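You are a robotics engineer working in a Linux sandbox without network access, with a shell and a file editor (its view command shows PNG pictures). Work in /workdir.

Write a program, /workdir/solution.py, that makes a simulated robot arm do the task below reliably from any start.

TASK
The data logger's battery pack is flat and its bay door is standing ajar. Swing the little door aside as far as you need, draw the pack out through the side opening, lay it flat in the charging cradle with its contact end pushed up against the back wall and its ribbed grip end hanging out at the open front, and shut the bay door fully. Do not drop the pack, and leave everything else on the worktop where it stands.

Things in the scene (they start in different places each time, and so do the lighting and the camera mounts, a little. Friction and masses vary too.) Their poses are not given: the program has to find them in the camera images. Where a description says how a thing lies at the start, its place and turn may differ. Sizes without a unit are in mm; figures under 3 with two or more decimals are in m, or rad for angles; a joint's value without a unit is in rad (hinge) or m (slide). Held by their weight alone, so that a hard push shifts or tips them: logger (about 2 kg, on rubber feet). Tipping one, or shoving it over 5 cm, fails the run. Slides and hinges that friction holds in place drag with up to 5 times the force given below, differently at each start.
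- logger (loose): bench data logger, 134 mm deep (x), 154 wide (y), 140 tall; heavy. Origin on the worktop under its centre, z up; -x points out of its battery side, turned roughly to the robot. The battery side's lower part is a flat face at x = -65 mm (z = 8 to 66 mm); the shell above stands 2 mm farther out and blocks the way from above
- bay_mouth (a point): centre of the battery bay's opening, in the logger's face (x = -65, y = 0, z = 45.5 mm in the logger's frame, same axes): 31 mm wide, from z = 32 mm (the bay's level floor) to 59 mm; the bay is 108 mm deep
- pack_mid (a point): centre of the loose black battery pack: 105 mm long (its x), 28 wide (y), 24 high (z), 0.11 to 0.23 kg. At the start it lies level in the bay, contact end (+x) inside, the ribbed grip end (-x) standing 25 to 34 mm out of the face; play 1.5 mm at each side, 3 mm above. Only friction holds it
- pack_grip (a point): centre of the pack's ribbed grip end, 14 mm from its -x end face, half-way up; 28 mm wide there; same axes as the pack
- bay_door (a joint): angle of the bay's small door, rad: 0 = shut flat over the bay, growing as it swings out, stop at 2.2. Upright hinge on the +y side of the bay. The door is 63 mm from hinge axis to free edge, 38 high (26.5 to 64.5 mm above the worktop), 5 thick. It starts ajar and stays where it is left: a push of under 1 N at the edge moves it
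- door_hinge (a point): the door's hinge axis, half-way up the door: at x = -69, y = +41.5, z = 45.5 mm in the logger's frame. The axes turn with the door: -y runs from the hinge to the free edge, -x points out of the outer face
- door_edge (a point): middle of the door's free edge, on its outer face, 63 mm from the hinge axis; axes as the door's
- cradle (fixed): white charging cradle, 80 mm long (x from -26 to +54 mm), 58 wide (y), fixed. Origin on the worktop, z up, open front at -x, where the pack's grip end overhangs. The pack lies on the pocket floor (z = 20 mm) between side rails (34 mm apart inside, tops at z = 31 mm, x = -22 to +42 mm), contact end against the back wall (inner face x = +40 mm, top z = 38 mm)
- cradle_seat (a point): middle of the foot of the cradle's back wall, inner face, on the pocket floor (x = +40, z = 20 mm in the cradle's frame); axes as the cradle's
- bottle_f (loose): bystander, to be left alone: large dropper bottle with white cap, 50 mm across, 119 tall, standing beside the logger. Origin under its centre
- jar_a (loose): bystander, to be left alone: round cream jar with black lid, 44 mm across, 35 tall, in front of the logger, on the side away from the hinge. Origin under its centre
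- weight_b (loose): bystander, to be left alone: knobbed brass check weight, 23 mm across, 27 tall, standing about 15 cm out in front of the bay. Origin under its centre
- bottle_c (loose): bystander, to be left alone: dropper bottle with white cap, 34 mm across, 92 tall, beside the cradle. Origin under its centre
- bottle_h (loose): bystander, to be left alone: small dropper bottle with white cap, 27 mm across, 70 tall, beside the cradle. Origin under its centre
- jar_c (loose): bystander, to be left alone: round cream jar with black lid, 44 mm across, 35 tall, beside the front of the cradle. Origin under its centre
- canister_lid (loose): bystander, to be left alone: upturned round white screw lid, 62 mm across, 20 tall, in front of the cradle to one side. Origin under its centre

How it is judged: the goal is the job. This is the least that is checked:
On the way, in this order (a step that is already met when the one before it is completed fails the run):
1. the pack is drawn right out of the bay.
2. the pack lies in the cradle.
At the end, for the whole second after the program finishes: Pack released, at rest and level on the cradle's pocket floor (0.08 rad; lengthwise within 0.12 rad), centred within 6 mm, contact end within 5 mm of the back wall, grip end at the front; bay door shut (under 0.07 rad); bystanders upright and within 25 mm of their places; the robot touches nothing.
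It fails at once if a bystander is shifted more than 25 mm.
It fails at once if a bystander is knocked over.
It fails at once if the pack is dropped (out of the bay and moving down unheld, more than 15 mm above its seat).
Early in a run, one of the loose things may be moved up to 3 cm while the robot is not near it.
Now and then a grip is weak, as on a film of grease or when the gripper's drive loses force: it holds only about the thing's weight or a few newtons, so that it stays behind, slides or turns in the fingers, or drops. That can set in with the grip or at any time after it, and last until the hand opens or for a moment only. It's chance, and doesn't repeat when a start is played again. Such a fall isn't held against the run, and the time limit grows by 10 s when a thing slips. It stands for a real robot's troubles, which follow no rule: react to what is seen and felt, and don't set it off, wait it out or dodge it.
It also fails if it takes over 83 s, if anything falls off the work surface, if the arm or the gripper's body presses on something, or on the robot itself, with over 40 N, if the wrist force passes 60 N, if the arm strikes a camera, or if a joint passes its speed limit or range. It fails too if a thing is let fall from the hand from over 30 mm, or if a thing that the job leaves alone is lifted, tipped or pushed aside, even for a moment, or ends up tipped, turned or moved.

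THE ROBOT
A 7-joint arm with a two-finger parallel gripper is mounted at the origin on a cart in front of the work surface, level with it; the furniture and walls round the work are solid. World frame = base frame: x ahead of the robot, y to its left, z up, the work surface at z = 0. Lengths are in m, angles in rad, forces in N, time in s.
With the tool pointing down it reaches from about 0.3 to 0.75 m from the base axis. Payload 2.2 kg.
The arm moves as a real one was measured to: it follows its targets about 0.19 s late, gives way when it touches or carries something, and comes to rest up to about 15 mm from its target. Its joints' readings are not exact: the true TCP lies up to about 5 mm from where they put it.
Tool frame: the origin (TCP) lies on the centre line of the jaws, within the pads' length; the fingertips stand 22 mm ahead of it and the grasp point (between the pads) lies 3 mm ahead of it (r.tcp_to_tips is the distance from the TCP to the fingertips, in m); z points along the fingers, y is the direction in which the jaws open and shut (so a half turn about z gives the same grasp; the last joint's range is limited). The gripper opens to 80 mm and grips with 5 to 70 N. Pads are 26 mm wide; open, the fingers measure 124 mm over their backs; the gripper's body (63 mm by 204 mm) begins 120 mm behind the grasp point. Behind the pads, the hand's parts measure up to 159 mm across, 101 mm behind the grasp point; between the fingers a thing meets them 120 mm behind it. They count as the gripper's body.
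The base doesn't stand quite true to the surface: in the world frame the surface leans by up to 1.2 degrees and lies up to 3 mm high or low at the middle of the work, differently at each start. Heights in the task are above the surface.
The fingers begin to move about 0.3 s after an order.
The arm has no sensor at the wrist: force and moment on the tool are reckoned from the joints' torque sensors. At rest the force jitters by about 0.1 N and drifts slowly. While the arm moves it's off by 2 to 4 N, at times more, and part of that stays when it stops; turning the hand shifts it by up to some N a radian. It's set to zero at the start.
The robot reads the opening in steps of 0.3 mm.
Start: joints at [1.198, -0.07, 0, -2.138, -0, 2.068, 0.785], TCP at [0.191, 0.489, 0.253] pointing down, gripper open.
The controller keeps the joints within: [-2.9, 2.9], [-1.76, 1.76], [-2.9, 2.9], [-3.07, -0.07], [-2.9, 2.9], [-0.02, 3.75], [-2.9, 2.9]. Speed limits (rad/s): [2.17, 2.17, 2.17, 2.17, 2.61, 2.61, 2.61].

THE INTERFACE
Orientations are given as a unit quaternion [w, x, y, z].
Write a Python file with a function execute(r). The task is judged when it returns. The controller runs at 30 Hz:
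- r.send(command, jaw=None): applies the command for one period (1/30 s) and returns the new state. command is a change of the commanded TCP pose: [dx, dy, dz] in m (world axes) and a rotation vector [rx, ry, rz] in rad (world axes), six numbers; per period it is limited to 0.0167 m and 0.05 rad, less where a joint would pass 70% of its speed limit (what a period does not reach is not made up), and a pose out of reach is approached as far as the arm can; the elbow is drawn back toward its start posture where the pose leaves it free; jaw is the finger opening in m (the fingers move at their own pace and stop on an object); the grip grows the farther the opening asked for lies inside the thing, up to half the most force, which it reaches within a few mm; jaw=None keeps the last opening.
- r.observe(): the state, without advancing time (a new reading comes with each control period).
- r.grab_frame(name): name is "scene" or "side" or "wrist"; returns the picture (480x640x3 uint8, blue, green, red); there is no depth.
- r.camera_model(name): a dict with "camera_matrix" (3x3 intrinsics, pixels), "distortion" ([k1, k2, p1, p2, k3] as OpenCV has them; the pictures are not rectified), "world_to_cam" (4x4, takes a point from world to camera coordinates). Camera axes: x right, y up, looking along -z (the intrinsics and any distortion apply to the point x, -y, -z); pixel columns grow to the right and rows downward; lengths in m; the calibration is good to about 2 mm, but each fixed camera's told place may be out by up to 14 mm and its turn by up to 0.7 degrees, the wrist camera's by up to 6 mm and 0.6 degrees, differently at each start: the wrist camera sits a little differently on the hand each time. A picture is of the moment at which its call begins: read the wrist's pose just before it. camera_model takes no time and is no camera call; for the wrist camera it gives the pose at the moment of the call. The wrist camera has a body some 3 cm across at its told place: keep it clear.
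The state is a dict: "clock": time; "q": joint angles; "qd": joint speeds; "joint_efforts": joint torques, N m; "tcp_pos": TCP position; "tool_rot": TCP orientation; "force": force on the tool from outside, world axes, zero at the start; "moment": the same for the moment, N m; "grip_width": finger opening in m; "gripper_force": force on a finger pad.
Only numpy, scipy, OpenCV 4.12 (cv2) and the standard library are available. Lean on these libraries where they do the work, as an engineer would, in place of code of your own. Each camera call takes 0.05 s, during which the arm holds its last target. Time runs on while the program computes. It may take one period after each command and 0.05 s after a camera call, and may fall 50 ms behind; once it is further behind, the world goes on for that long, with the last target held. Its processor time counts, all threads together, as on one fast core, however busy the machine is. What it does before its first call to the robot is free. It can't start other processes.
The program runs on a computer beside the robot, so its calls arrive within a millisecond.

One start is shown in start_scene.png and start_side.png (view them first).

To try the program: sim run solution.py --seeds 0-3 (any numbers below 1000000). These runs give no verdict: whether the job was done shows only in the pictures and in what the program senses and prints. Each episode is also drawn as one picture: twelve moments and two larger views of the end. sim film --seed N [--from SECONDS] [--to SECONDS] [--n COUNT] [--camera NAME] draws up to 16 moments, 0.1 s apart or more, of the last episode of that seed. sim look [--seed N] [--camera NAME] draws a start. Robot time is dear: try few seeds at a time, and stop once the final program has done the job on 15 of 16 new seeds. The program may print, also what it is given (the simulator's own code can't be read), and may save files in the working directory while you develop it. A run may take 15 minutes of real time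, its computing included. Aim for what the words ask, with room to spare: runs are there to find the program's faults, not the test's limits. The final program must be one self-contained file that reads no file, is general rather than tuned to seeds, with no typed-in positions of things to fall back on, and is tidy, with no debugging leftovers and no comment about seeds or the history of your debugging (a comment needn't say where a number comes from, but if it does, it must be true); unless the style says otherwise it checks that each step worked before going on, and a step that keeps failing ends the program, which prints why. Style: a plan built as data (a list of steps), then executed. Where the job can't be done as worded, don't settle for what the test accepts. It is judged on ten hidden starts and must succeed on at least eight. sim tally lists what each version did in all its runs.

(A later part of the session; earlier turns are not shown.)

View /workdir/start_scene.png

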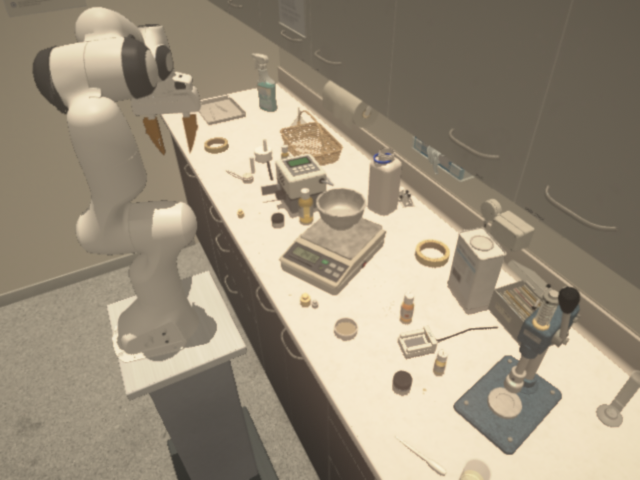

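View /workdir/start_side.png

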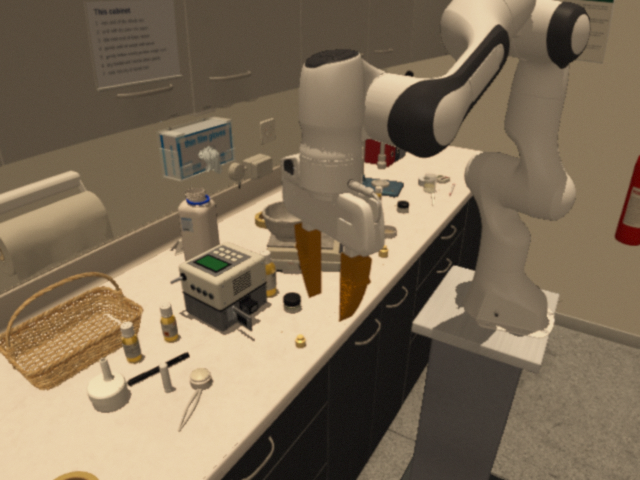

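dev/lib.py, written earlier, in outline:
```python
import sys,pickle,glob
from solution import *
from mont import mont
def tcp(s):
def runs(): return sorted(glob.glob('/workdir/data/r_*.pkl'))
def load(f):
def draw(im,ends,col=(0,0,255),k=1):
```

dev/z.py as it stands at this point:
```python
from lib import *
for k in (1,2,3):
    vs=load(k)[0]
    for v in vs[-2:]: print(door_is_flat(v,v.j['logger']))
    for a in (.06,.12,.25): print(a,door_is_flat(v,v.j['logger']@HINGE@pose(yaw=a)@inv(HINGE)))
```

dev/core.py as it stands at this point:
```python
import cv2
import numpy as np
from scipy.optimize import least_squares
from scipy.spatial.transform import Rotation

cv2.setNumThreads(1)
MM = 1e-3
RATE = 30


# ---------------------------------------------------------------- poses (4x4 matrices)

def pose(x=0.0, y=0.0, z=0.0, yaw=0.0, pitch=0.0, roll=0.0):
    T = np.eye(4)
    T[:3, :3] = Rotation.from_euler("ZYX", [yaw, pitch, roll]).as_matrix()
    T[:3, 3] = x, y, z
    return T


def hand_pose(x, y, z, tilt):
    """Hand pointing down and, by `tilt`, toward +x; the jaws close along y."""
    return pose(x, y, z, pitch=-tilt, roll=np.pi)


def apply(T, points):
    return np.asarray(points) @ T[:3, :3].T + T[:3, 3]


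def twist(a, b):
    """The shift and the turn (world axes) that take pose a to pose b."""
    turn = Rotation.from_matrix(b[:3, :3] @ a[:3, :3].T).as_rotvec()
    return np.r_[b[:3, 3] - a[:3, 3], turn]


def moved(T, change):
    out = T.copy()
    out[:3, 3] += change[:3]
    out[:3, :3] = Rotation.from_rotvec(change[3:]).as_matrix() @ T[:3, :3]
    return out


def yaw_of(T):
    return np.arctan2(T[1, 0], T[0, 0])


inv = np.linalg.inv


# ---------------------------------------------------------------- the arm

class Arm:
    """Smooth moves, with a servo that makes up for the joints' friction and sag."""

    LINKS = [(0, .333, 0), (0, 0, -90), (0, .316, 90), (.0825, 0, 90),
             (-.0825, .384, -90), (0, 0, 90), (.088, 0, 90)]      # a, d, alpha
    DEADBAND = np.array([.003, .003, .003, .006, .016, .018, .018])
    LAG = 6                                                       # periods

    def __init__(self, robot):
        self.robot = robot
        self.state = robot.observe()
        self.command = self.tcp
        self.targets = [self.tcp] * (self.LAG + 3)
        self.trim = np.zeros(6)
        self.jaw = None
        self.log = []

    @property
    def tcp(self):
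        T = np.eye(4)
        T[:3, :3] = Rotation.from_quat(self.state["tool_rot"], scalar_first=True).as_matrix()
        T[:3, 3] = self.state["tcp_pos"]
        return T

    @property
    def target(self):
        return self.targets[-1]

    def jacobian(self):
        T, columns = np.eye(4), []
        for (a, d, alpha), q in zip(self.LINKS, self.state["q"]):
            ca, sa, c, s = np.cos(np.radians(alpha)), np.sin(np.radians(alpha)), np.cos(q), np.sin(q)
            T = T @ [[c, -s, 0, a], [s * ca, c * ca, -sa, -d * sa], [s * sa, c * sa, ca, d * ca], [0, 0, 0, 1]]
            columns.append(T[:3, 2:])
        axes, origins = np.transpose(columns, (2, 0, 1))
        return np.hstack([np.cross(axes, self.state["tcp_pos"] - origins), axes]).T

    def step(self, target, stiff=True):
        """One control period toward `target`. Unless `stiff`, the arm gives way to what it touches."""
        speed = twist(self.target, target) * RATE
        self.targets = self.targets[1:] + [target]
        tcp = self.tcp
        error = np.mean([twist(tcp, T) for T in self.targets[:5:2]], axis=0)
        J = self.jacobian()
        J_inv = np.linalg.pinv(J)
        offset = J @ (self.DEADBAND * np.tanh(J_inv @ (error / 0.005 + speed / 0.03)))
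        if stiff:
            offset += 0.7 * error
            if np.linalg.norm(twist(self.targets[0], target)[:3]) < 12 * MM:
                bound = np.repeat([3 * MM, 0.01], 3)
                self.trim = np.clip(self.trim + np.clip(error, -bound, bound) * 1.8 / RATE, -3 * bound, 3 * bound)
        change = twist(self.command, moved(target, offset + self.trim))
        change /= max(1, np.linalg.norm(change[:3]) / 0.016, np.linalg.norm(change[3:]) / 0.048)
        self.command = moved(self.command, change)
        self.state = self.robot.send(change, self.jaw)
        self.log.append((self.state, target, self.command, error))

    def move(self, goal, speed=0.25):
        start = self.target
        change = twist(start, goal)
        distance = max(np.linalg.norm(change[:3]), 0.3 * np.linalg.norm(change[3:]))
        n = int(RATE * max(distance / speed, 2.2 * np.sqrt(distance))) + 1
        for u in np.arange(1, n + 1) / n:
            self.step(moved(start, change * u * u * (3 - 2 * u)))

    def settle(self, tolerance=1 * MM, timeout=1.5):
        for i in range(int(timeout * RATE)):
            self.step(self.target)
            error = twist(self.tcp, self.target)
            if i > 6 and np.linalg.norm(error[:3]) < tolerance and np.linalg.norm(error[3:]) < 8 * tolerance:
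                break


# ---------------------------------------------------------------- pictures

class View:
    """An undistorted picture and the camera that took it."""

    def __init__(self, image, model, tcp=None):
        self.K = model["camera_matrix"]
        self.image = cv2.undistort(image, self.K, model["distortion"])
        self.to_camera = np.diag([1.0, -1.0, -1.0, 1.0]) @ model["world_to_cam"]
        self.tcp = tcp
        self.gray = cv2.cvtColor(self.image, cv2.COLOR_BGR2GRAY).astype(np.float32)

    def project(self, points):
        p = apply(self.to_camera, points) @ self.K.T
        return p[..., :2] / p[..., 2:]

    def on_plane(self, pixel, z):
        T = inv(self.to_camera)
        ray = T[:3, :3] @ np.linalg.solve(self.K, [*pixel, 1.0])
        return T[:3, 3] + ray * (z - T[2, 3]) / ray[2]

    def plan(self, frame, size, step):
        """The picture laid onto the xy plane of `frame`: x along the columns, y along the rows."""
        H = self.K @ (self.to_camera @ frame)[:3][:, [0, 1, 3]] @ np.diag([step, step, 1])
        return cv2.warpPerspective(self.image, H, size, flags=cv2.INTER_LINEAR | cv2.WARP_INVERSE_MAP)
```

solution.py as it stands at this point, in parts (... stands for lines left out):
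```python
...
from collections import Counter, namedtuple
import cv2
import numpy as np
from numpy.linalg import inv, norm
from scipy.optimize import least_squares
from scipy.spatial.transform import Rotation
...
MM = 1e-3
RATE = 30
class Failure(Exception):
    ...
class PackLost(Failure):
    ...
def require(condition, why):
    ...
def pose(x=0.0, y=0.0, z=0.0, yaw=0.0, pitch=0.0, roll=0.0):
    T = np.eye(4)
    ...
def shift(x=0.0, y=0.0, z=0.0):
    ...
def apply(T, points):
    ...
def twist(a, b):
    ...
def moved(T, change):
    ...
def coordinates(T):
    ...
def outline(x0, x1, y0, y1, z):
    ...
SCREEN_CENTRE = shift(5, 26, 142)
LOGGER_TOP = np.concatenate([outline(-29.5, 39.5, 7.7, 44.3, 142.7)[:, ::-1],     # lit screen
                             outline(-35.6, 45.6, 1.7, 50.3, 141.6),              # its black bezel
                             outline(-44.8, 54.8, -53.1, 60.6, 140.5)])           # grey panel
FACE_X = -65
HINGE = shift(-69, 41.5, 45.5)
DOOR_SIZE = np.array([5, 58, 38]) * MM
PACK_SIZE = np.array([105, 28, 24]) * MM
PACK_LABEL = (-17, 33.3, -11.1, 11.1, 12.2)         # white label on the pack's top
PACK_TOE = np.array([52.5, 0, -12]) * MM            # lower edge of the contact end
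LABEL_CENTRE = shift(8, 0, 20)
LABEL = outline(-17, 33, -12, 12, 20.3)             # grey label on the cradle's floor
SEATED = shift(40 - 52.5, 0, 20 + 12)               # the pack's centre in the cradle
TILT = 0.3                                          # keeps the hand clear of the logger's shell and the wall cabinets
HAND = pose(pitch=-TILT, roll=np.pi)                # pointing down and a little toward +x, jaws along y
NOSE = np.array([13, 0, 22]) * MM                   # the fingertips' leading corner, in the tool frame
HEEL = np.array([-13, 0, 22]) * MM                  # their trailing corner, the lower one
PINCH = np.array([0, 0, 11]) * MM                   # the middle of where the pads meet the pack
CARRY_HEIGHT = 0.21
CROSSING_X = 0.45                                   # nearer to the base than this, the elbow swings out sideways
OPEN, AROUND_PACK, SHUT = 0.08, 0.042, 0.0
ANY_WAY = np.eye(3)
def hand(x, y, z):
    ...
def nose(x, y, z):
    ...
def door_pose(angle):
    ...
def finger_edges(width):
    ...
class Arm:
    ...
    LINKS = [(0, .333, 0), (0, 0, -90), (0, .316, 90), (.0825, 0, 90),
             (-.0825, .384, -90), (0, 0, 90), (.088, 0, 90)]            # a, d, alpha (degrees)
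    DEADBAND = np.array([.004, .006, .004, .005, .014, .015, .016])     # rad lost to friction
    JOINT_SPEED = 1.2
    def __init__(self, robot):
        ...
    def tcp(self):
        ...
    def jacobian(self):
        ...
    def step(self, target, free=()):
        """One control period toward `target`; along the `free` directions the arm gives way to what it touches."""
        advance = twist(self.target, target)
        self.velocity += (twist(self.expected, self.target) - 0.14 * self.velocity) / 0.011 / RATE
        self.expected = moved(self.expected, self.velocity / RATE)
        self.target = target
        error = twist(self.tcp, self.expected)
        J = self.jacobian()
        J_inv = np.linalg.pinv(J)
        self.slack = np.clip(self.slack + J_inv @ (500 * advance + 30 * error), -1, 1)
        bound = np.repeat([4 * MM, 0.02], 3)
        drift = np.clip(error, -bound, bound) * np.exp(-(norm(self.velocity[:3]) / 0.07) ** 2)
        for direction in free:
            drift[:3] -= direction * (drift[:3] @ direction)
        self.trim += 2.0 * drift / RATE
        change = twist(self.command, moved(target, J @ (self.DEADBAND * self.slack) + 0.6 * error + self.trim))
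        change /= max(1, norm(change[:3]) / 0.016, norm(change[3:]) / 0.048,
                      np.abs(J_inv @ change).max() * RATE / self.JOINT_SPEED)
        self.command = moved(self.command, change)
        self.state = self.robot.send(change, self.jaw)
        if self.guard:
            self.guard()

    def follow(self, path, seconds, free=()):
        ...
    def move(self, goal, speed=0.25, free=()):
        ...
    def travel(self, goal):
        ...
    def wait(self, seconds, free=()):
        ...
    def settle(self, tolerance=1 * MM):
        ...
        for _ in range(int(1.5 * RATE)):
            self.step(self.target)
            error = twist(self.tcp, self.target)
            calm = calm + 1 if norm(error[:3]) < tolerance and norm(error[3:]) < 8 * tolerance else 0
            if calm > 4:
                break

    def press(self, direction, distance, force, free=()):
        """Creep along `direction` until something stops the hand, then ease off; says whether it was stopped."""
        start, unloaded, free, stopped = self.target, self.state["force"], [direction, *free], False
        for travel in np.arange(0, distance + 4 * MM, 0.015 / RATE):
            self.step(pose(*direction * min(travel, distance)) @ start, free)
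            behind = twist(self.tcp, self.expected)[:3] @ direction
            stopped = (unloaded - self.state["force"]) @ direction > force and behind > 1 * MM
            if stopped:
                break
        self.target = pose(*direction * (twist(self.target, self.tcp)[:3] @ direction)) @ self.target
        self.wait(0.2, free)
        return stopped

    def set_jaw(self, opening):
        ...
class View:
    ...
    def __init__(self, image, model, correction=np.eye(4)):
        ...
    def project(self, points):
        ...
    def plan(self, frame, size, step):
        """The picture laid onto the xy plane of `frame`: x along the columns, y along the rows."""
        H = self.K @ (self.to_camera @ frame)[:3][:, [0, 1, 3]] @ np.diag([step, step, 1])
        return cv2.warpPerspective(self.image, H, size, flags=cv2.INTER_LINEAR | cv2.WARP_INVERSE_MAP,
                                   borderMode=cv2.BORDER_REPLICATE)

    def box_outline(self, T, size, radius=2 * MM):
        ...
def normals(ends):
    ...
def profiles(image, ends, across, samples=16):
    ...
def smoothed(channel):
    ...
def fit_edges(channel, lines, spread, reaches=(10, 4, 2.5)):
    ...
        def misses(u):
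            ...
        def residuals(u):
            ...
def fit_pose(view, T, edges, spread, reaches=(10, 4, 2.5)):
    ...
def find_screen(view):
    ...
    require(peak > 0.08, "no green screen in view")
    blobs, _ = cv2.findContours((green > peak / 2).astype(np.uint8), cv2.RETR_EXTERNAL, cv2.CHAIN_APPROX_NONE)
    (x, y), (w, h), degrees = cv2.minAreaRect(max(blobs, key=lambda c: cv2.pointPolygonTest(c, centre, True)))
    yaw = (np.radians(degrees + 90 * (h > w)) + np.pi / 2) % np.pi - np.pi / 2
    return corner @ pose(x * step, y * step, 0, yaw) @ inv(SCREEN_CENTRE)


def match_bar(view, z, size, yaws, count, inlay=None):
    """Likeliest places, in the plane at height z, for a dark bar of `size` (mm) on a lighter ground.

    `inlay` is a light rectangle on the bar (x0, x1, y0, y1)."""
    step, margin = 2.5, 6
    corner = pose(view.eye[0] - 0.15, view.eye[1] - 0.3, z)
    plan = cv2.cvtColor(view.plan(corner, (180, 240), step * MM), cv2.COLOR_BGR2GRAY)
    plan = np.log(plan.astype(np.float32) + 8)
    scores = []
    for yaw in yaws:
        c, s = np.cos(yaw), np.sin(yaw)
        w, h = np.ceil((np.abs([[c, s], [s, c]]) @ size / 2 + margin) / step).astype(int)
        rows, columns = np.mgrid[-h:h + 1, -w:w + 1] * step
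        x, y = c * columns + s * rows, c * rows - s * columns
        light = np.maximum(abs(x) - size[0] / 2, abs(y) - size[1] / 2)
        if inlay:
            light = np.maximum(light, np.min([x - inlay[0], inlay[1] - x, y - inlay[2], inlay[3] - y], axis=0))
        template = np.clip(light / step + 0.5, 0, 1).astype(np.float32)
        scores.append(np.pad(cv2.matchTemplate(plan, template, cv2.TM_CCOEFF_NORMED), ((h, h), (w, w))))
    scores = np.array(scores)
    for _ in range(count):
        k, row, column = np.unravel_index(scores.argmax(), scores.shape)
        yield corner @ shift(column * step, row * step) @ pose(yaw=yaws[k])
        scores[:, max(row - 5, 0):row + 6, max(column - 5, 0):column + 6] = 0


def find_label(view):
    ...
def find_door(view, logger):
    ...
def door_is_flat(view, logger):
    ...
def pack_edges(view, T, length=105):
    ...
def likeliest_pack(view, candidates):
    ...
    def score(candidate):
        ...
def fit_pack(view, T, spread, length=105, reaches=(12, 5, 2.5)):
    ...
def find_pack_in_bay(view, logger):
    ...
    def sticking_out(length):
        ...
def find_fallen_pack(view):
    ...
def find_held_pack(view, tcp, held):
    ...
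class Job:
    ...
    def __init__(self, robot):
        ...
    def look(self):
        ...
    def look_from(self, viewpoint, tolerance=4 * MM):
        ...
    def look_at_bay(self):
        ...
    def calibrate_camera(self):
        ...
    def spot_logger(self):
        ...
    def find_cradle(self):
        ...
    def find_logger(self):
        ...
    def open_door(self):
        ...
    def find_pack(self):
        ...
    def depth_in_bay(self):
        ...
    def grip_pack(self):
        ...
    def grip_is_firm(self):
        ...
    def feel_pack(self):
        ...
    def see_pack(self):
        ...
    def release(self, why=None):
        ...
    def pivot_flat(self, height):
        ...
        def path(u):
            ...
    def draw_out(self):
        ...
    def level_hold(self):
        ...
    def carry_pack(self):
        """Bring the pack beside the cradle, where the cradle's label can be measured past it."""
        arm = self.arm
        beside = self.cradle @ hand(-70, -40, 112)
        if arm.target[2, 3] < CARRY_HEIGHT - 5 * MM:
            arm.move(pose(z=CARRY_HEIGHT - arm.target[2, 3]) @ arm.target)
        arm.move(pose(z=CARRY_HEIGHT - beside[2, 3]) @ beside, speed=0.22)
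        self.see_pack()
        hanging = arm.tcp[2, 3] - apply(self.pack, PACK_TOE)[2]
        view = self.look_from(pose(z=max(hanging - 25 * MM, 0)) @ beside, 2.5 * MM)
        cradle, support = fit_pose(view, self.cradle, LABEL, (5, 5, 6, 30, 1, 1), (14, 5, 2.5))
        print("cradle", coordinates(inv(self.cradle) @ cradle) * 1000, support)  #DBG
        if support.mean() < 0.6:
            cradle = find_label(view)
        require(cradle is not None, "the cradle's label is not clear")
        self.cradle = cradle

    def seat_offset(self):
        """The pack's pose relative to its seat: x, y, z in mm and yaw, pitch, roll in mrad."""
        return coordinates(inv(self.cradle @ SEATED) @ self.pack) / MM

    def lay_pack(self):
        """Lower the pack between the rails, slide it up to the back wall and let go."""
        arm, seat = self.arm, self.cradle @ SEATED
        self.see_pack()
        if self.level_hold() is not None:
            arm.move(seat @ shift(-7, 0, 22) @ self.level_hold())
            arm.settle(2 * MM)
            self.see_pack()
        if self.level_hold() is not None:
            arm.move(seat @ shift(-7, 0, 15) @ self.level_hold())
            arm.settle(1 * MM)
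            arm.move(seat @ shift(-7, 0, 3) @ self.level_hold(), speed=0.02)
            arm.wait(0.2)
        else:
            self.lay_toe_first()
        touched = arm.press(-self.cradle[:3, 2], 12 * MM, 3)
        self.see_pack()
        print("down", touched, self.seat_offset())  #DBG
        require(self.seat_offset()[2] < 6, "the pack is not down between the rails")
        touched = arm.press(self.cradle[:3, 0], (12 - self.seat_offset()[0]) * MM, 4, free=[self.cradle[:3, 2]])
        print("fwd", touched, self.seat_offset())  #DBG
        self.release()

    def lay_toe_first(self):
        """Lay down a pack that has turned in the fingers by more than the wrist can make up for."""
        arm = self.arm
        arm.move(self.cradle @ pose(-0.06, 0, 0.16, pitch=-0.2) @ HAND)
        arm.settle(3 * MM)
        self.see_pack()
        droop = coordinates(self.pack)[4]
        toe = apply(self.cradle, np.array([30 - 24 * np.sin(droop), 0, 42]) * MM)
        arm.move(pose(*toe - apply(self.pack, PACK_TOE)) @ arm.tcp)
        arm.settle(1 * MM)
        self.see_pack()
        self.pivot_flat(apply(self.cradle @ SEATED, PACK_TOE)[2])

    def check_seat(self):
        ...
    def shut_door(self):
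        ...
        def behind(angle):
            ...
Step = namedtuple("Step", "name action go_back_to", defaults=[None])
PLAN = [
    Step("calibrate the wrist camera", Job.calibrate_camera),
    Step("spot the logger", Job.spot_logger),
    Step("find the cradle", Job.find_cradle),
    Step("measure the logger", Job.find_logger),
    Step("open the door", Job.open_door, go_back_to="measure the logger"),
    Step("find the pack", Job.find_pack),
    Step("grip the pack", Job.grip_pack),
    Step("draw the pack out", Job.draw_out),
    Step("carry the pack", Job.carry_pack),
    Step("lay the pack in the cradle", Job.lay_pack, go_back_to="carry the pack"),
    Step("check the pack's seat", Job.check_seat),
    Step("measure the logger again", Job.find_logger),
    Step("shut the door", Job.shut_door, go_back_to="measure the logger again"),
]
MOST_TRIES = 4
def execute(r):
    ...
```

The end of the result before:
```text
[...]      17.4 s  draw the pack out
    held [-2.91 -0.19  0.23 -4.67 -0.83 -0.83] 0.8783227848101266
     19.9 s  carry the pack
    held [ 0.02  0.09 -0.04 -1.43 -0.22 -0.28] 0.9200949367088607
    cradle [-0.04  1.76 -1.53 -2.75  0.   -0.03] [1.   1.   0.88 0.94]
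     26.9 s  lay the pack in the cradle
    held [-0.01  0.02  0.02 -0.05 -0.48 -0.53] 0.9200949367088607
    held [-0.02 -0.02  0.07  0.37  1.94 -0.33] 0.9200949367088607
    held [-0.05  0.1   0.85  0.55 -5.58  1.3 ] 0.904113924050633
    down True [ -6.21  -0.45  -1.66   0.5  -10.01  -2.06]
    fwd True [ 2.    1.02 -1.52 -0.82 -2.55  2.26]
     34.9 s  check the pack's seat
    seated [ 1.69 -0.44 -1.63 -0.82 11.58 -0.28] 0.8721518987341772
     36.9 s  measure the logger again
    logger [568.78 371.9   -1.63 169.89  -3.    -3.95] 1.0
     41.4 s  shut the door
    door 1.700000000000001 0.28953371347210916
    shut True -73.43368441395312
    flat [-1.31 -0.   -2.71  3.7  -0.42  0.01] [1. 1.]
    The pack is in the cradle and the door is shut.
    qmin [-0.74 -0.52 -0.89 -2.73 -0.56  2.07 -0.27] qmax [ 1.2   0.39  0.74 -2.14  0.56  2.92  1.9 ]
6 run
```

```bash
cd /workdir; cat > dev/z.py <<'E'
from lib import *
def show(log,a,b,F,st=2):
  for s,t,c,e in log[::st]:
    if a<s['clock']<b:
        R=F[:3,:3].T;print(f"{s['clock']:.2f}",(inv(F)@tcp(s))[:3,3]*1000,R@e[:3]*1000,R@e[3:]*1000,R@twist(t,c)[:3]*1000,s['qd']*100)
vs,log=load('data/r_1799215226.074.pkl');show(log,36,41,vs[-1].j['cradle'],3);print(log[1100][0]['q'])
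vs,log=load('data/r_1799215226.009.pkl')
o=[overlay(vs[i],vs[i+1].j) for i in range(2,8)]
for i in range(2,8):
    for T in match_bar(vs[i],.02,(50,24),np.arange(-.8,.81,.1),2):
        T2,s=fit_pose(vs[i],T@inv(LABEL_CENTRE),LABEL,(3,3,8,60,1,1),(4,2.5));print(i,coordinates(T)*1000,coordinates(T2)*1000,s)
for f in ('data/r_1799215226.009.pkl','data/r_1799215266.769.pkl','data/r_1799215272.069.pkl'):
    vs,log=load(f);i=[k for k,v in enumerate(vs) if v.j['held'] is not None][2];o.append(overlay(vs[i],vs[i+1].j,3)[100:580,450:1090])
cv2.imwrite('pics/a.png',mont(o))
E
python3 dev/z.py
```

View /workdir/pics/a.png

```text
36.18 [-68.49 -41.54 114.44] [-2.23  1.09 -2.15] [ 3.73  3.05 -0.3 ] [ 1.04 -0.07  5.64] [-0.91  0.09  0.81 -0.09  0.04 -0.3  -0.02]
36.28 [-68.53 -41.57 114.43] [-2.11  1.36 -2.43] [ 3.51  3.1  -0.14] [ 0.3   4.55 -2.01] [-0.41 -0.05  0.52 -0.5  -0.07  0.18 -0.01]
36.38 [-69.08 -39.79 113.09] [-1.11  1.   -2.88] [ 0.72  1.31 -0.78] [ 1.1   6.88 -3.77] [-0.01  0.83  3.86 -5.48  3.02  0.    0.02]
36.48 [-70.09 -34.32 108.44] [ 0.89 -1.33 -2.2 ] [-7.66 -3.43 -1.42] [ 2.28  6.2  -4.43] [-0.    5.22  8.07 -8.39  2.35  8.63  3.78]
36.58 [-69.34 -28.85 101.91] [ 1.66 -2.03 -1.69] [-9.84 -3.95 -0.84] [ 3.14  5.62 -4.64] [ 3.76 10.51  7.27 -8.94 -0.09 24.07  6.74]
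36.68 [-67.1  -23.25  93.96] [ 1.29 -1.73 -1.19] [-8.2  -1.89  0.3 ] [ 2.92  5.84 -4.74] [ 8.15 14.32  5.2  -7.69 -0.04 26.68  7.88]
36.78 [-64.62 -16.43  85.03] [ 0.84 -2.16 -0.34] [-7.83 -1.6  -0.29] [ 2.38  5.7  -4.45] [10.38 15.55  4.1  -6.1  -0.01 23.43  7.3 ]
36.88 [-62.36  -9.21  76.2 ] [ 0.56 -3.12  0.58] [-8.15 -2.56 -2.58] [ 1.93  5.01 -3.86] [10.9  14.66  2.79 -5.24 -0.05 21.27  6.05]
36.98 [-60.41  -2.91  68.53] [ 0.35 -3.92  1.3 ] [-7.62 -3.19 -5.39] [ 1.59  4.17 -3.18] [ 9.98 12.46  1.18 -3.92 -0.02 18.22  4.26]
37.08 [-58.92   1.78  62.61] [ 0.18 -4.46  1.99] [-6.47 -3.53 -8.11] [ 1.05  2.71 -2.39] [ 7.59  9.15  0.01 -2.34 -0.04 12.74  2.29]
37.18 [-58.01   4.35  58.99] [-0.   -4.76  2.73] [-5.66 -3.76 -9.67] [ 0.37  0.02 -0.93] [ 2.79  4.74 -0.06 -0.28  0.    5.7   1.74]
37.28 [-57.78   4.29  58.12] [-0.   -3.96  2.67] [-5.17 -3.15 -7.94] [ 0.07 -2.49  1.17] [ 0.07 -0.28 -0.6   0.08  0.03  2.08  1.6 ]
37.38 [-57.32   3.2   58.63] [-0.44 -2.81  2.09] [-3.24 -0.61 -4.84] [-0.27 -4.19  2.64] [-0.11  0.05 -0.88 -0.02  0.07  3.77  1.75]
37.48 [-57.25   1.88  58.99] [-0.54 -1.59  1.87] [-1.64  1.14 -1.94] [-0.71 -3.79  3.7 ] [-1.05 -0.01 -0.72 -0.06  0.02  1.06  0.51]
37.58 [-57.67   0.89  59.01] [-0.15 -0.69  1.94] [-1.35  1.18 -0.43] [-1.13 -2.57  4.61] [-1.36  0.01 -0.04  0.07 -0.95 -0.01 -0.02]
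37.68 [-57.89   0.34  59.1 ] [ 0.05 -0.17  1.89] [-0.66  1.01 -0.32] [-1.49 -1.38  5.51] [-0.29 -0.38 -0.04  0.06 -1.7   0.03  0.92]
37.78 [-57.74   0.22  59.53] [-0.09 -0.06  1.48] [ 0.25  1.18 -0.62] [-2.16 -0.36  5.94] [-0.02 -1.04 -0.07 -0.09 -1.85  0.14  1.63]
37.93 [-57.37  -0.03  60.58] [-0.46  0.19  0.32] [ 1.53  2.18 -0.45] [-0.28 -2.81  3.33] [-0.   -0.85  0.09  0.   -0.57  0.06  0.9 ]
38.03 [-57.37  -0.13  60.68] [-0.46  0.31 -0.8 ] [ 1.6   2.04 -0.35] [-0.66 -1.35  0.45] [-0.46 -0.08  0.02  0.04 -0.06  0.03 -0.  ]
38.13 [-57.66  -0.06  60.23] [-0.17  0.26 -2.54] [0.04 1.31 0.05] [-0.69 -1.15 -1.19] [-7.04  1.94  6.87 -0.6  -0.09  0.03  0.02]
38.23 [-58.43   0.61  58.08] [ 0.6  -0.39 -2.66] [-3.79 -0.75  0.68] [-0.22 -1.53 -2.16] [-6.44  4.97  6.01 -0.78 -0.02  3.33  0.05]
38.33 [-58.96   0.53  55.2 ] [ 1.13 -0.31 -1.  ] [-5.04 -1.53  2.21] [ 0.63 -1.58 -1.54] [-2.65  5.89  2.48  0.07  0.01  6.18 -0.01]
38.43 [-58.92   0.38  53.06] [ 1.1  -0.16  0.75] [-4.39 -1.19  3.06] [ 1.22 -1.35 -0.18] [ 0.06  3.32  0.89  0.07  0.06  4.27 -0.03]
38.53 [-58.56   0.82  52.53] [ 0.73 -0.6   1.28] [-4.05 -0.62  2.37] [ 1.57 -1.63  1.12] [ 0.07 -0.34  1.14  0.07 -1.29  0.34  0.02]
38.63 [-58.13   1.08  52.71] [ 0.3  -0.86  1.15] [-2.11 -0.22 -0.63] [ 1.65 -2.27  1.94] [-0.06  0.08  0.39 -0.06 -4.3   1.35  0.  ]
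38.73 [-57.96   0.92  52.85] [ 0.13 -0.69  1.06] [ 0.49 -0.37 -3.93] [ 1.5  -2.46  2.52] [-0.   -0.1   0.02 -0.03 -3.34  0.33  0.03]
38.83 [-57.95   0.9   52.86] [ 0.12 -0.68  1.07] [ 1.44 -0.66 -5.43] [ 1.29 -2.47  3.03] [ 0.02 -0.    0.06 -0.07 -0.28  0.03 -0.01]
38.93 [-57.95   0.9   52.86] [ 0.12 -0.68  1.07] [ 1.44 -0.66 -5.42] [ 1.11 -2.52  3.55] [-0.07  0.03 -0.02 -0.04  0.02 -0.02  0.05]
39.03 [-57.94   0.9   52.87] [ 0.11 -0.67  1.06] [ 0.87 -0.64 -3.55] [ 0.92 -2.59  4.07] [-0.07  0.01 -0.02  0.03 -0.05  0.02  4.1 ]
39.13 [-57.96   0.87  52.86] [ 0.14 -0.64  1.07] [-0.62 -0.63  1.25] [ 0.75 -2.64  4.59] [-0.19 -0.07 -0.06 -0.06  0.06  0.16  4.91]
39.23 [-58.04   0.69  52.87] [ 0.21 -0.47  1.06] [-1.52 -0.6   4.49] [ 0.64 -2.62  5.13] [-0.43  0.02 -0.01  0.05  0.06 -0.12  0.52]
39.33 [-58.09   0.35  52.94] [ 0.26 -0.12  0.98] [-1.46 -0.44  5.04] [ 0.6  -2.38  5.63] [-0.59  0.01  0.04  0.42 -0.03 -0.03  0.02]
39.43 [-57.99  -0.03  53.15] [0.16 0.26 0.78] [-0.48 -0.33  4.2 ] [ 0.47 -1.87  5.98] [-0.33  0.   -0.    0.51 -2.84  0.11  0.03]
39.53 [-57.77  -0.18  53.41] [-0.06  0.41  0.52] [ 1.19 -0.42  1.66] [ 0.32 -1.41  5.98] [-0.88 -0.16  1.23  0.25 -2.95  0.08  0.04]
39.63 [-57.49   0.16  53.62] [-0.33  0.06  0.15] [ 1.67 -0.2  -0.4 ] [ 1.84 -3.4   3.68] [-2.02  0.04  2.68 -0.05 -0.69  0.1   0.02]
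39.73 [-57.28   0.49  53.73] [-0.54 -0.27 -0.8 ] [ 0.68  0.49 -0.53] [ 2.75 -4.36  3.76] [-3.86  0.05  3.58 -0.01  0.07  0.33 -0.04]
39.83 [-57.2   -0.07  54.  ] [-0.62  0.29 -2.85] [0.08 2.07 0.89] [ 2.95 -5.15  2.8 ] [-5.49  0.15  3.93  0.04  0.02  1.55  0.08]
39.93 [-57.37  -1.36  53.73] [-0.46  1.59 -5.06] [0.1  3.88 3.62] [ 3.56 -4.73  1.21] [-4.53  2.93  2.74 -0.06  0.01  4.62 -0.01]
40.03 [-57.62  -2.24  51.61] [-0.2   2.46 -5.63] [0.42 4.74 5.99] [ 3.71 -3.71 -0.17] [-2.05  6.78  2.08 -0.08 -0.04  7.05 -0.03]
40.13 [-57.4   -2.17  48.52] [-0.42  2.4  -4.82] [1.29 5.73 6.94] [ 3.96 -2.95 -0.26] [-0.69  3.82  2.41  0.   -0.02 12.11  0.1 ]
40.23 [-56.19  -2.14  48.72] [-1.63  2.36 -6.38] [3.65 9.38 6.68] [ 3.08 -1.82 -1.6 ] [-0.02  0.6   0.91 -0.03  0.01  1.52  0.06]
40.33 [-56.04  -1.88  48.59] [-1.79  2.11 -6.73] [3.63 9.54 6.31] [ 2.45 -1.11 -2.78] [ 0.03  0.02  0.02  0.08 -0.54  0.03  0.05]
40.43 [-56.04  -1.85  48.55] [-1.78  2.08 -6.79] [4.6  9.09 4.51] [ 2.4  -0.93 -2.58] [ 0.02  0.03  0.07 -0.04 -3.33  0.1   0.09]
40.53 [-56.06  -1.83  48.48] [-1.77  2.05 -7.29] [5.77 8.53 2.36] [ 1.89 -0.89 -2.89] [ 0.04  0.08 -0.07  0.02 -1.19  0.11 -0.05]
40.63 [-56.1   -1.84  48.36] [-1.73  2.07 -8.31] [5.83 8.43 2.26] [ 1.31 -1.01 -3.52] [-0.48  0.22  0.45 -0.08  0.04  0.24  0.03]
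40.73 [-56.12  -1.86  48.23] [-1.71  2.08 -9.63] [5.36 8.6  2.56] [ 0.85 -0.92 -4.31] [-2.25  0.4   2.    0.09 -0.02  0.2  -0.02]
40.83 [-56.07  -1.9   48.22] [-1.75  2.13 -6.12] [4.61 9.1  3.01] [ 0.55 -0.31 -2.23] [-1.91 -0.17  1.65  0.91 -0.1  -1.42 -0.04]
40.93 [-55.87  -1.99  48.54] [-1.96  2.21 -2.52] [4.77 9.66 2.99] [-1.53  2.01 -1.59] [-0.02 -0.05 -0.01 -0.05 -0.64  0.13 -0.08]
[-0.63  0.39  0.1  -2.17  0.3   2.82  0.04]
2 [ 411.76  304.38   20.   -800.      0.      0.  ] [ 408.01  309.62    2.57 -801.47    0.01   -0.  ] [0.12 0.25 0.12 0.69]
2 [529.26 481.88  20.   800.     0.     0.  ] [522.91 473.38   4.11 780.21  -0.05   0.02] [0.31 0.12 0.12 0.69]
3 [533.46 482.5   20.   600.     0.     0.  ] [524.94 474.52   6.76 611.2   -0.06   0.01] [0.56 0.44 0.12 0.69]
3 [ 413.46  307.5    20.   -800.      0.      0.  ] [ 412.39  309.72  -35.49 -806.19    0.07   -0.  ] [0.06 0.69 0.19 0.69]
4 [ 737.2    -7.04   20.   -100.      0.      0.  ] [ 729.24   -6.24    0.   -100.      0.      0.  ] [0. 0. 0. 0.]
4 [ 412.2   302.96   20.   -600.      0.      0.  ] [ 405.35  308.25   -2.05 -562.77    0.     -0.  ] [0.06 0.   0.12 0.75]
5 [506.55 303.26  20.   800.     0.     0.  ] [502.68 297.62   1.29 877.94   0.05  -0.  ] [0.94 0.12 0.06 0.44]
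5 [ 606.55  -71.74   20.   -100.      0.      0.  ] [ 598.59  -70.94    0.   -100.      0.      0.  ] [0. 0. 0. 0.]
6 [ 410.87  305.52   20.   -800.      0.      0.  ] [ 406.88  311.68  -12.68 -811.44   -0.01   -0.  ] [0.12 0.44 0.12 0.69]
6 [530.87 483.02  20.   800.     0.     0.  ] [523.47 474.59   1.99 725.45  -0.06   0.  ] [0.12 0.19 0.12 0.69]
7 [609.21 596.59  20.   100.     0.     0.  ] [600.66 596.45   0.64  89.57  -0.    -0.  ] [0.   0.   0.06 0.5 ]
7 [534.21 481.59  20.   600.     0.     0.  ] [529.01 475.92  -2.78 660.73   0.04  -0.01] [0.75 0.62 0.19 0.69]
```

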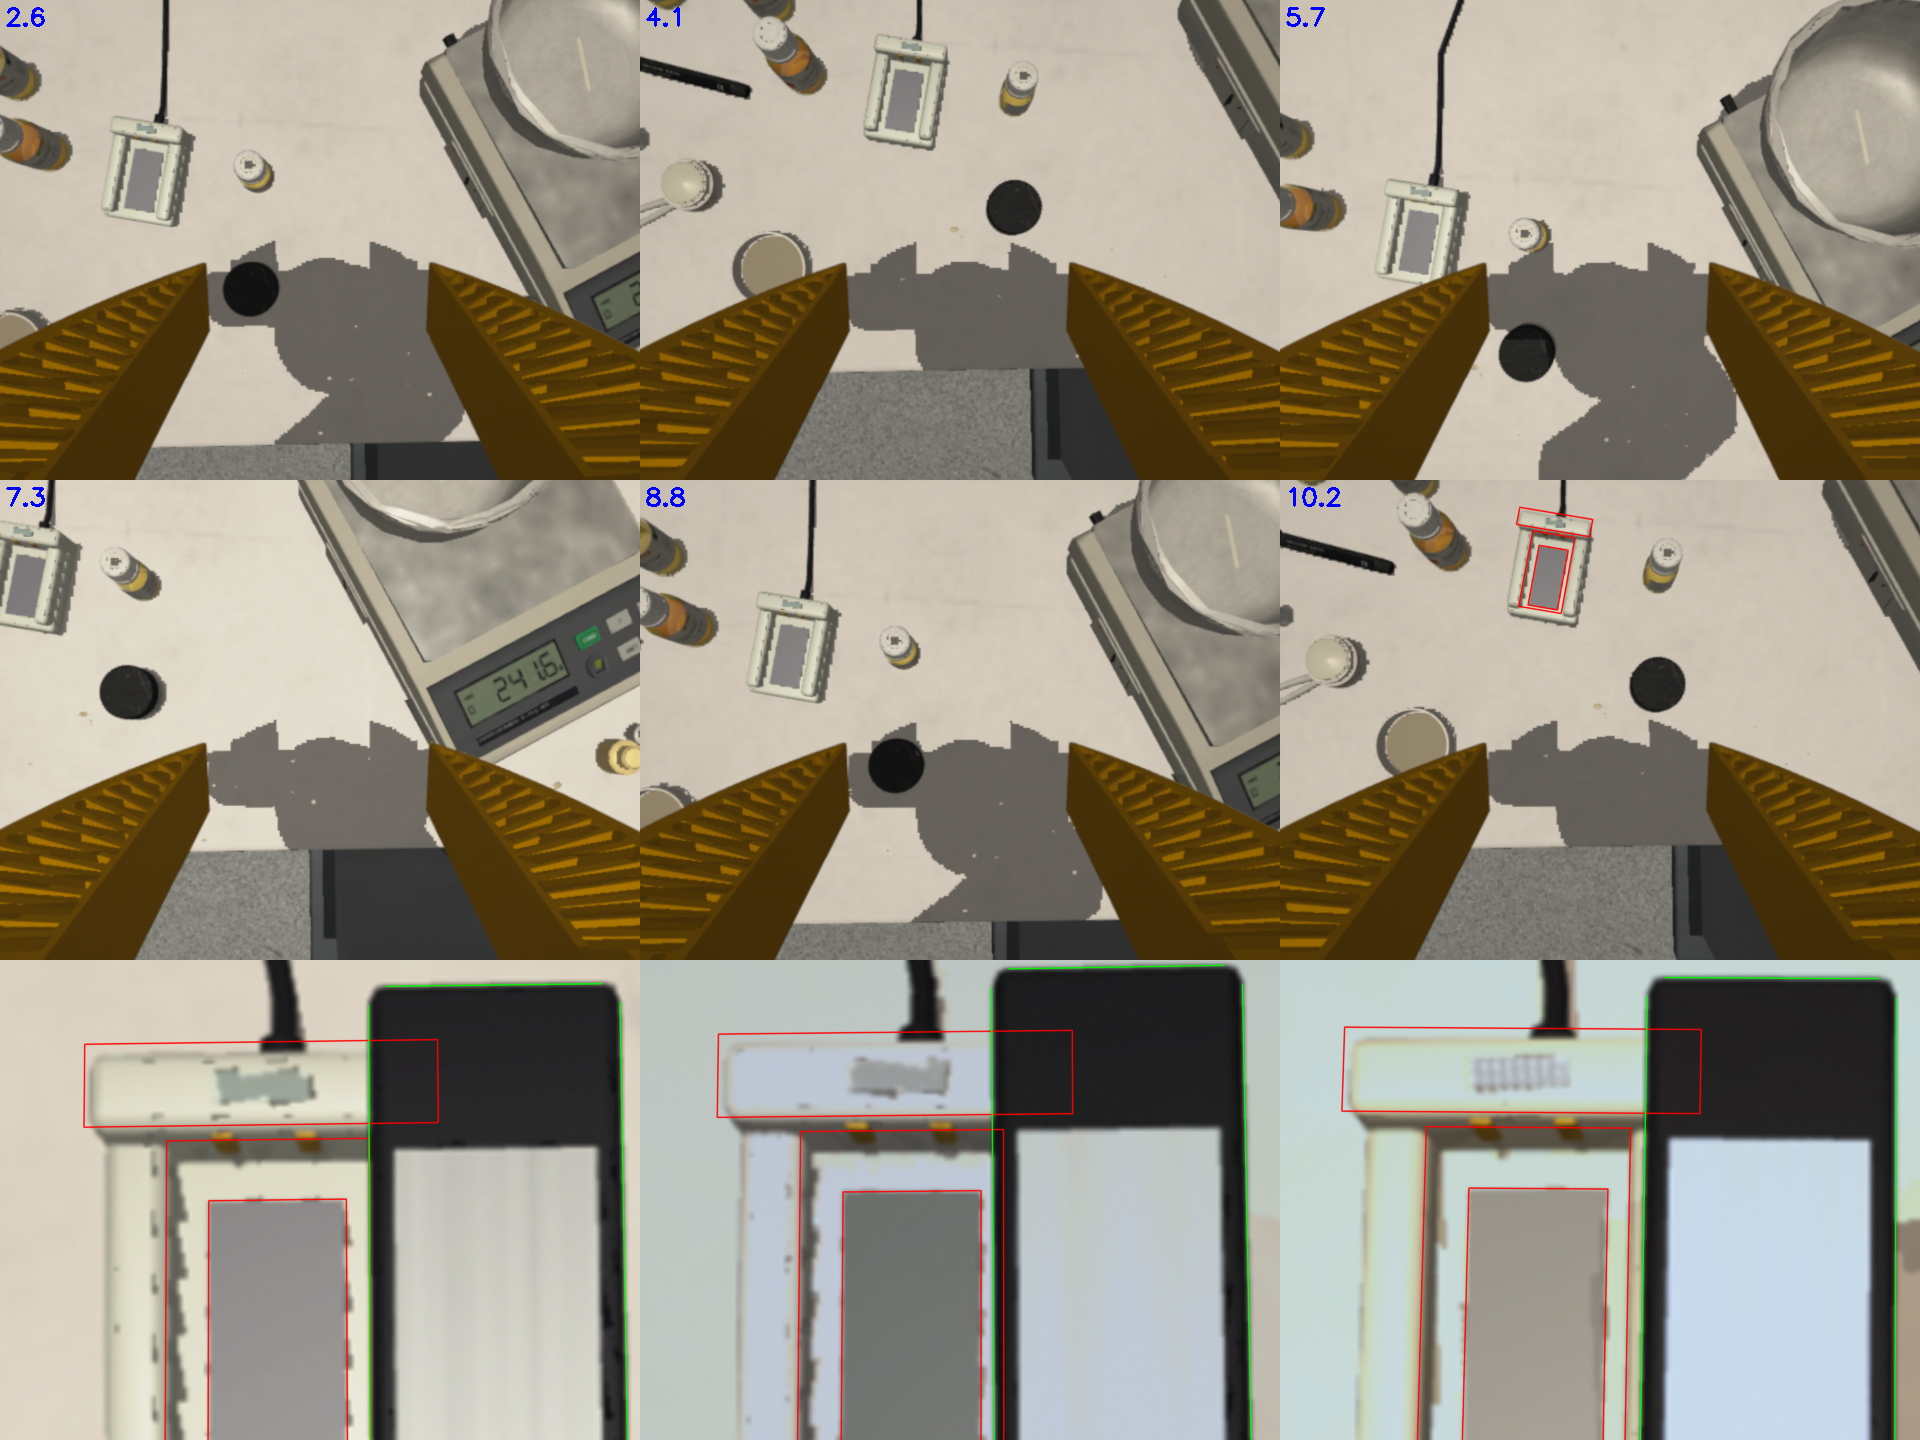

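```bash
cd /workdir; cat > dev/ed.py <<'E'
s=open('/workdir/solution.py').read()
def between(a,b,new):
    global s
    i=s.index(a);j=s.index(b,i) if b else len(s);s=s[:i]+new+s[j:]
def rep(a,b):
    global s
    assert s.count(a)>=1,a
    s=s.replace(a,b)
def save(): open('/workdir/solution.py','w').write(s)
E
cat > dev/e1.py <<'E'
from ed import *
between('        self.slack = np.clip(','        change = twist(self.command','''        unwanted = error.copy()
        for direction in free:
            unwanted[:3] -= direction * (error[:3] @ direction)
        self.slack = np.clip(self.slack + J_inv @ advance * 1.5 / self.DEADBAND + 30 * J_inv @ unwanted, -1, 1)
        bound, slow = np.repeat([4 * MM, 0.02], 3), np.exp(-(norm(self.velocity[:3]) / 0.07) ** 2)
        self.trim += 2.0 * slow * np.clip(unwanted, -bound, bound) / RATE
''')
between('    def press(','        self.target = pose(*direction','''    def press(self, direction, distance, force, free=(), on_line=lambda: True):
        """Creep along `direction` until something stops the hand, then ease off; says whether it was stopped.

        The hand pauses, for two seconds in all at most, while on_line() is false."""
        start, unloaded, free = self.target, self.state["force"], [direction, *free]
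        travel, patience, stopped = 0, 2 * RATE, False
        while travel < distance + 4 * MM and not stopped:
            if on_line() or patience == 0:
                travel += 0.015 / RATE
            else:
                patience -= 1
            self.step(pose(*direction * min(travel, distance)) @ start, free)
            behind = twist(self.tcp, self.expected)[:3] @ direction
            stopped = (unloaded - self.state["force"]) @ direction > force and behind > 1 * MM
''')
between('def match_bar','    scores = []','''def edge_directions(image):
    """The image's gradient, with every clear edge cut down to the same strength."""
    gradient = np.dstack([cv2.Sobel(image, cv2.CV_32F, 1, 0), cv2.Sobel(image, cv2.CV_32F, 0, 1)])
    return gradient / np.maximum(norm(gradient, axis=2, keepdims=True), 1)


def match_bar(view, z, size, yaws, count, inlay=None):
    """Likeliest places, in the plane at height z, for a dark bar of `size` (mm) on a lighter ground.

    `inlay` is a light rectangle on the bar (x0, x1, y0, y1)."""
    step, margin = 2.0, 5
    corner = pose(view.eye[0] - 0.15, view.eye[1] - 0.28, z)
    plan = cv2.cvtColor(view.plan(corner, (220, 280), step * MM), cv2.COLOR_BGR2GRAY)
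    plan = edge_directions(np.log(plan.astype(np.float32) + 8))
''')
rep("np.clip(light / step + 0.5, 0, 1).astype(np.float32)","edge_directions(np.clip(light / step + 0.5, 0, 1).astype(np.float32) / 2)")
rep("cv2.TM_CCOEFF_NORMED), ((h, h), (w, w))))","cv2.TM_CCORR) / (template ** 2).sum(),\n                             ((h, h), (w, w))))")
rep("max(row - 5, 0):row + 6, max(column - 5, 0):column + 6","max(row - 10, 0):row + 11, max(column - 10, 0):column + 11")
rep("""cv2.INTER_LINEAR | cv2.WARP_INVERSE_MAP,
                                   borderMode=cv2.BORDER_REPLICATE)""","cv2.INTER_LINEAR | cv2.WARP_INVERSE_MAP)")
between('    def lay_pack','    def lay_toe_first','''    def lay_pack(self):
        """Lower the pack between the rails, slide it up to the back wall and let go."""
        arm, ahead, up = self.arm, self.cradle[:3, 0], self.cradle[:3, 2]
        aside = 0
        for _ in range(2):
            if self.level_hold() is not None:
                arm.move(self.cradle @ SEATED @ shift(-7, aside, 25) @ self.level_hold())
                arm.settle(2.5 * MM)
                self.see_pack()
            if self.level_hold() is None:
                self.lay_toe_first()
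            else:
                arm.move(self.cradle @ SEATED @ shift(-7, aside, 23) @ self.level_hold())
            touched = arm.press(-up, (self.seat_offset()[2] + 14) * MM, 2.5, on_line=lambda: self.clears_rails(aside))
            self.see_pack()
            x, y, z = self.seat_offset()[:3]
            print("down", touched, self.seat_offset())  #DBG
            if z < 6:
                break
            aside = -np.sign(y)
        require(z < 6, "the pack is not down between the rails")
        self.cradle = self.cradle @ shift(z=z)
        touched = arm.press(ahead, (12 - x) * MM, 4, free=[up])
        print("fwd", touched, self.seat_offset())  #DBG
        self.release()

    def clears_rails(self, aside):
        """False while the pack is just over the rails and off its line."""
        _, y, z, yaw, _, _ = self.seat_offset()
        return not 11 < z < 19 or abs(y - aside) + abs(yaw) * 0.03 < 1.0

''')
rep('''        self.cradle = cradle
''','''        self.cradle = cradle
        self.see_pack()
''')
save()
E
python3 dev/e1.py; cat > dev/z.py <<'E'
from lib import *
import time,solution
solution.print=lambda *a:None
for f in runs():
    vs,log=load(f);C=vs[-1].j['cradle'];r=[]
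    for v in vs[2:]:
        if v.j['cradle'] is not None: break
        t=time.time();d=[norm((T@inv(LABEL_CENTRE)-C)[:2,3]) for T in match_bar(v,.02,(50,24),np.arange(-.8,.81,.1),6)];t=time.time()-t
        r.append((int(np.argmin(d)),round(min(d)*1000),find_label(v) is not None,round(t,2)))
    v=[v for v in vs if v.j['held'] is None and v.j['pack'] is not None and norm(v.tcp[:2,3]-C[:2,3])<.15][-1]
    t=time.time();P=find_fallen_pack(v);print(r,None if P is None else coordinates(inv(C@SEATED)@P)*1000,time.time()-t)
E
python3 dev/z.py
```

```text
Traceback (most recent call last):
  File "/workdir/dev/z.py", line 10, in <module>
    v=[v for v in vs if v.j['held'] is None and v.j['pack'] is not None and norm(v.tcp[:2,3]-C[:2,3])<.15][-1]
      ~~~~~~~~~~~~~~~~~~~~~~~~~~~~~~~~~~~~~~~~~~~~~~~~~~~~~~~~~~~~~~~~~~~~~~~~~~~~~~~~~~~~~~~~~~~~~~~~~~~~^^^^
IndexError: list index out of range
```

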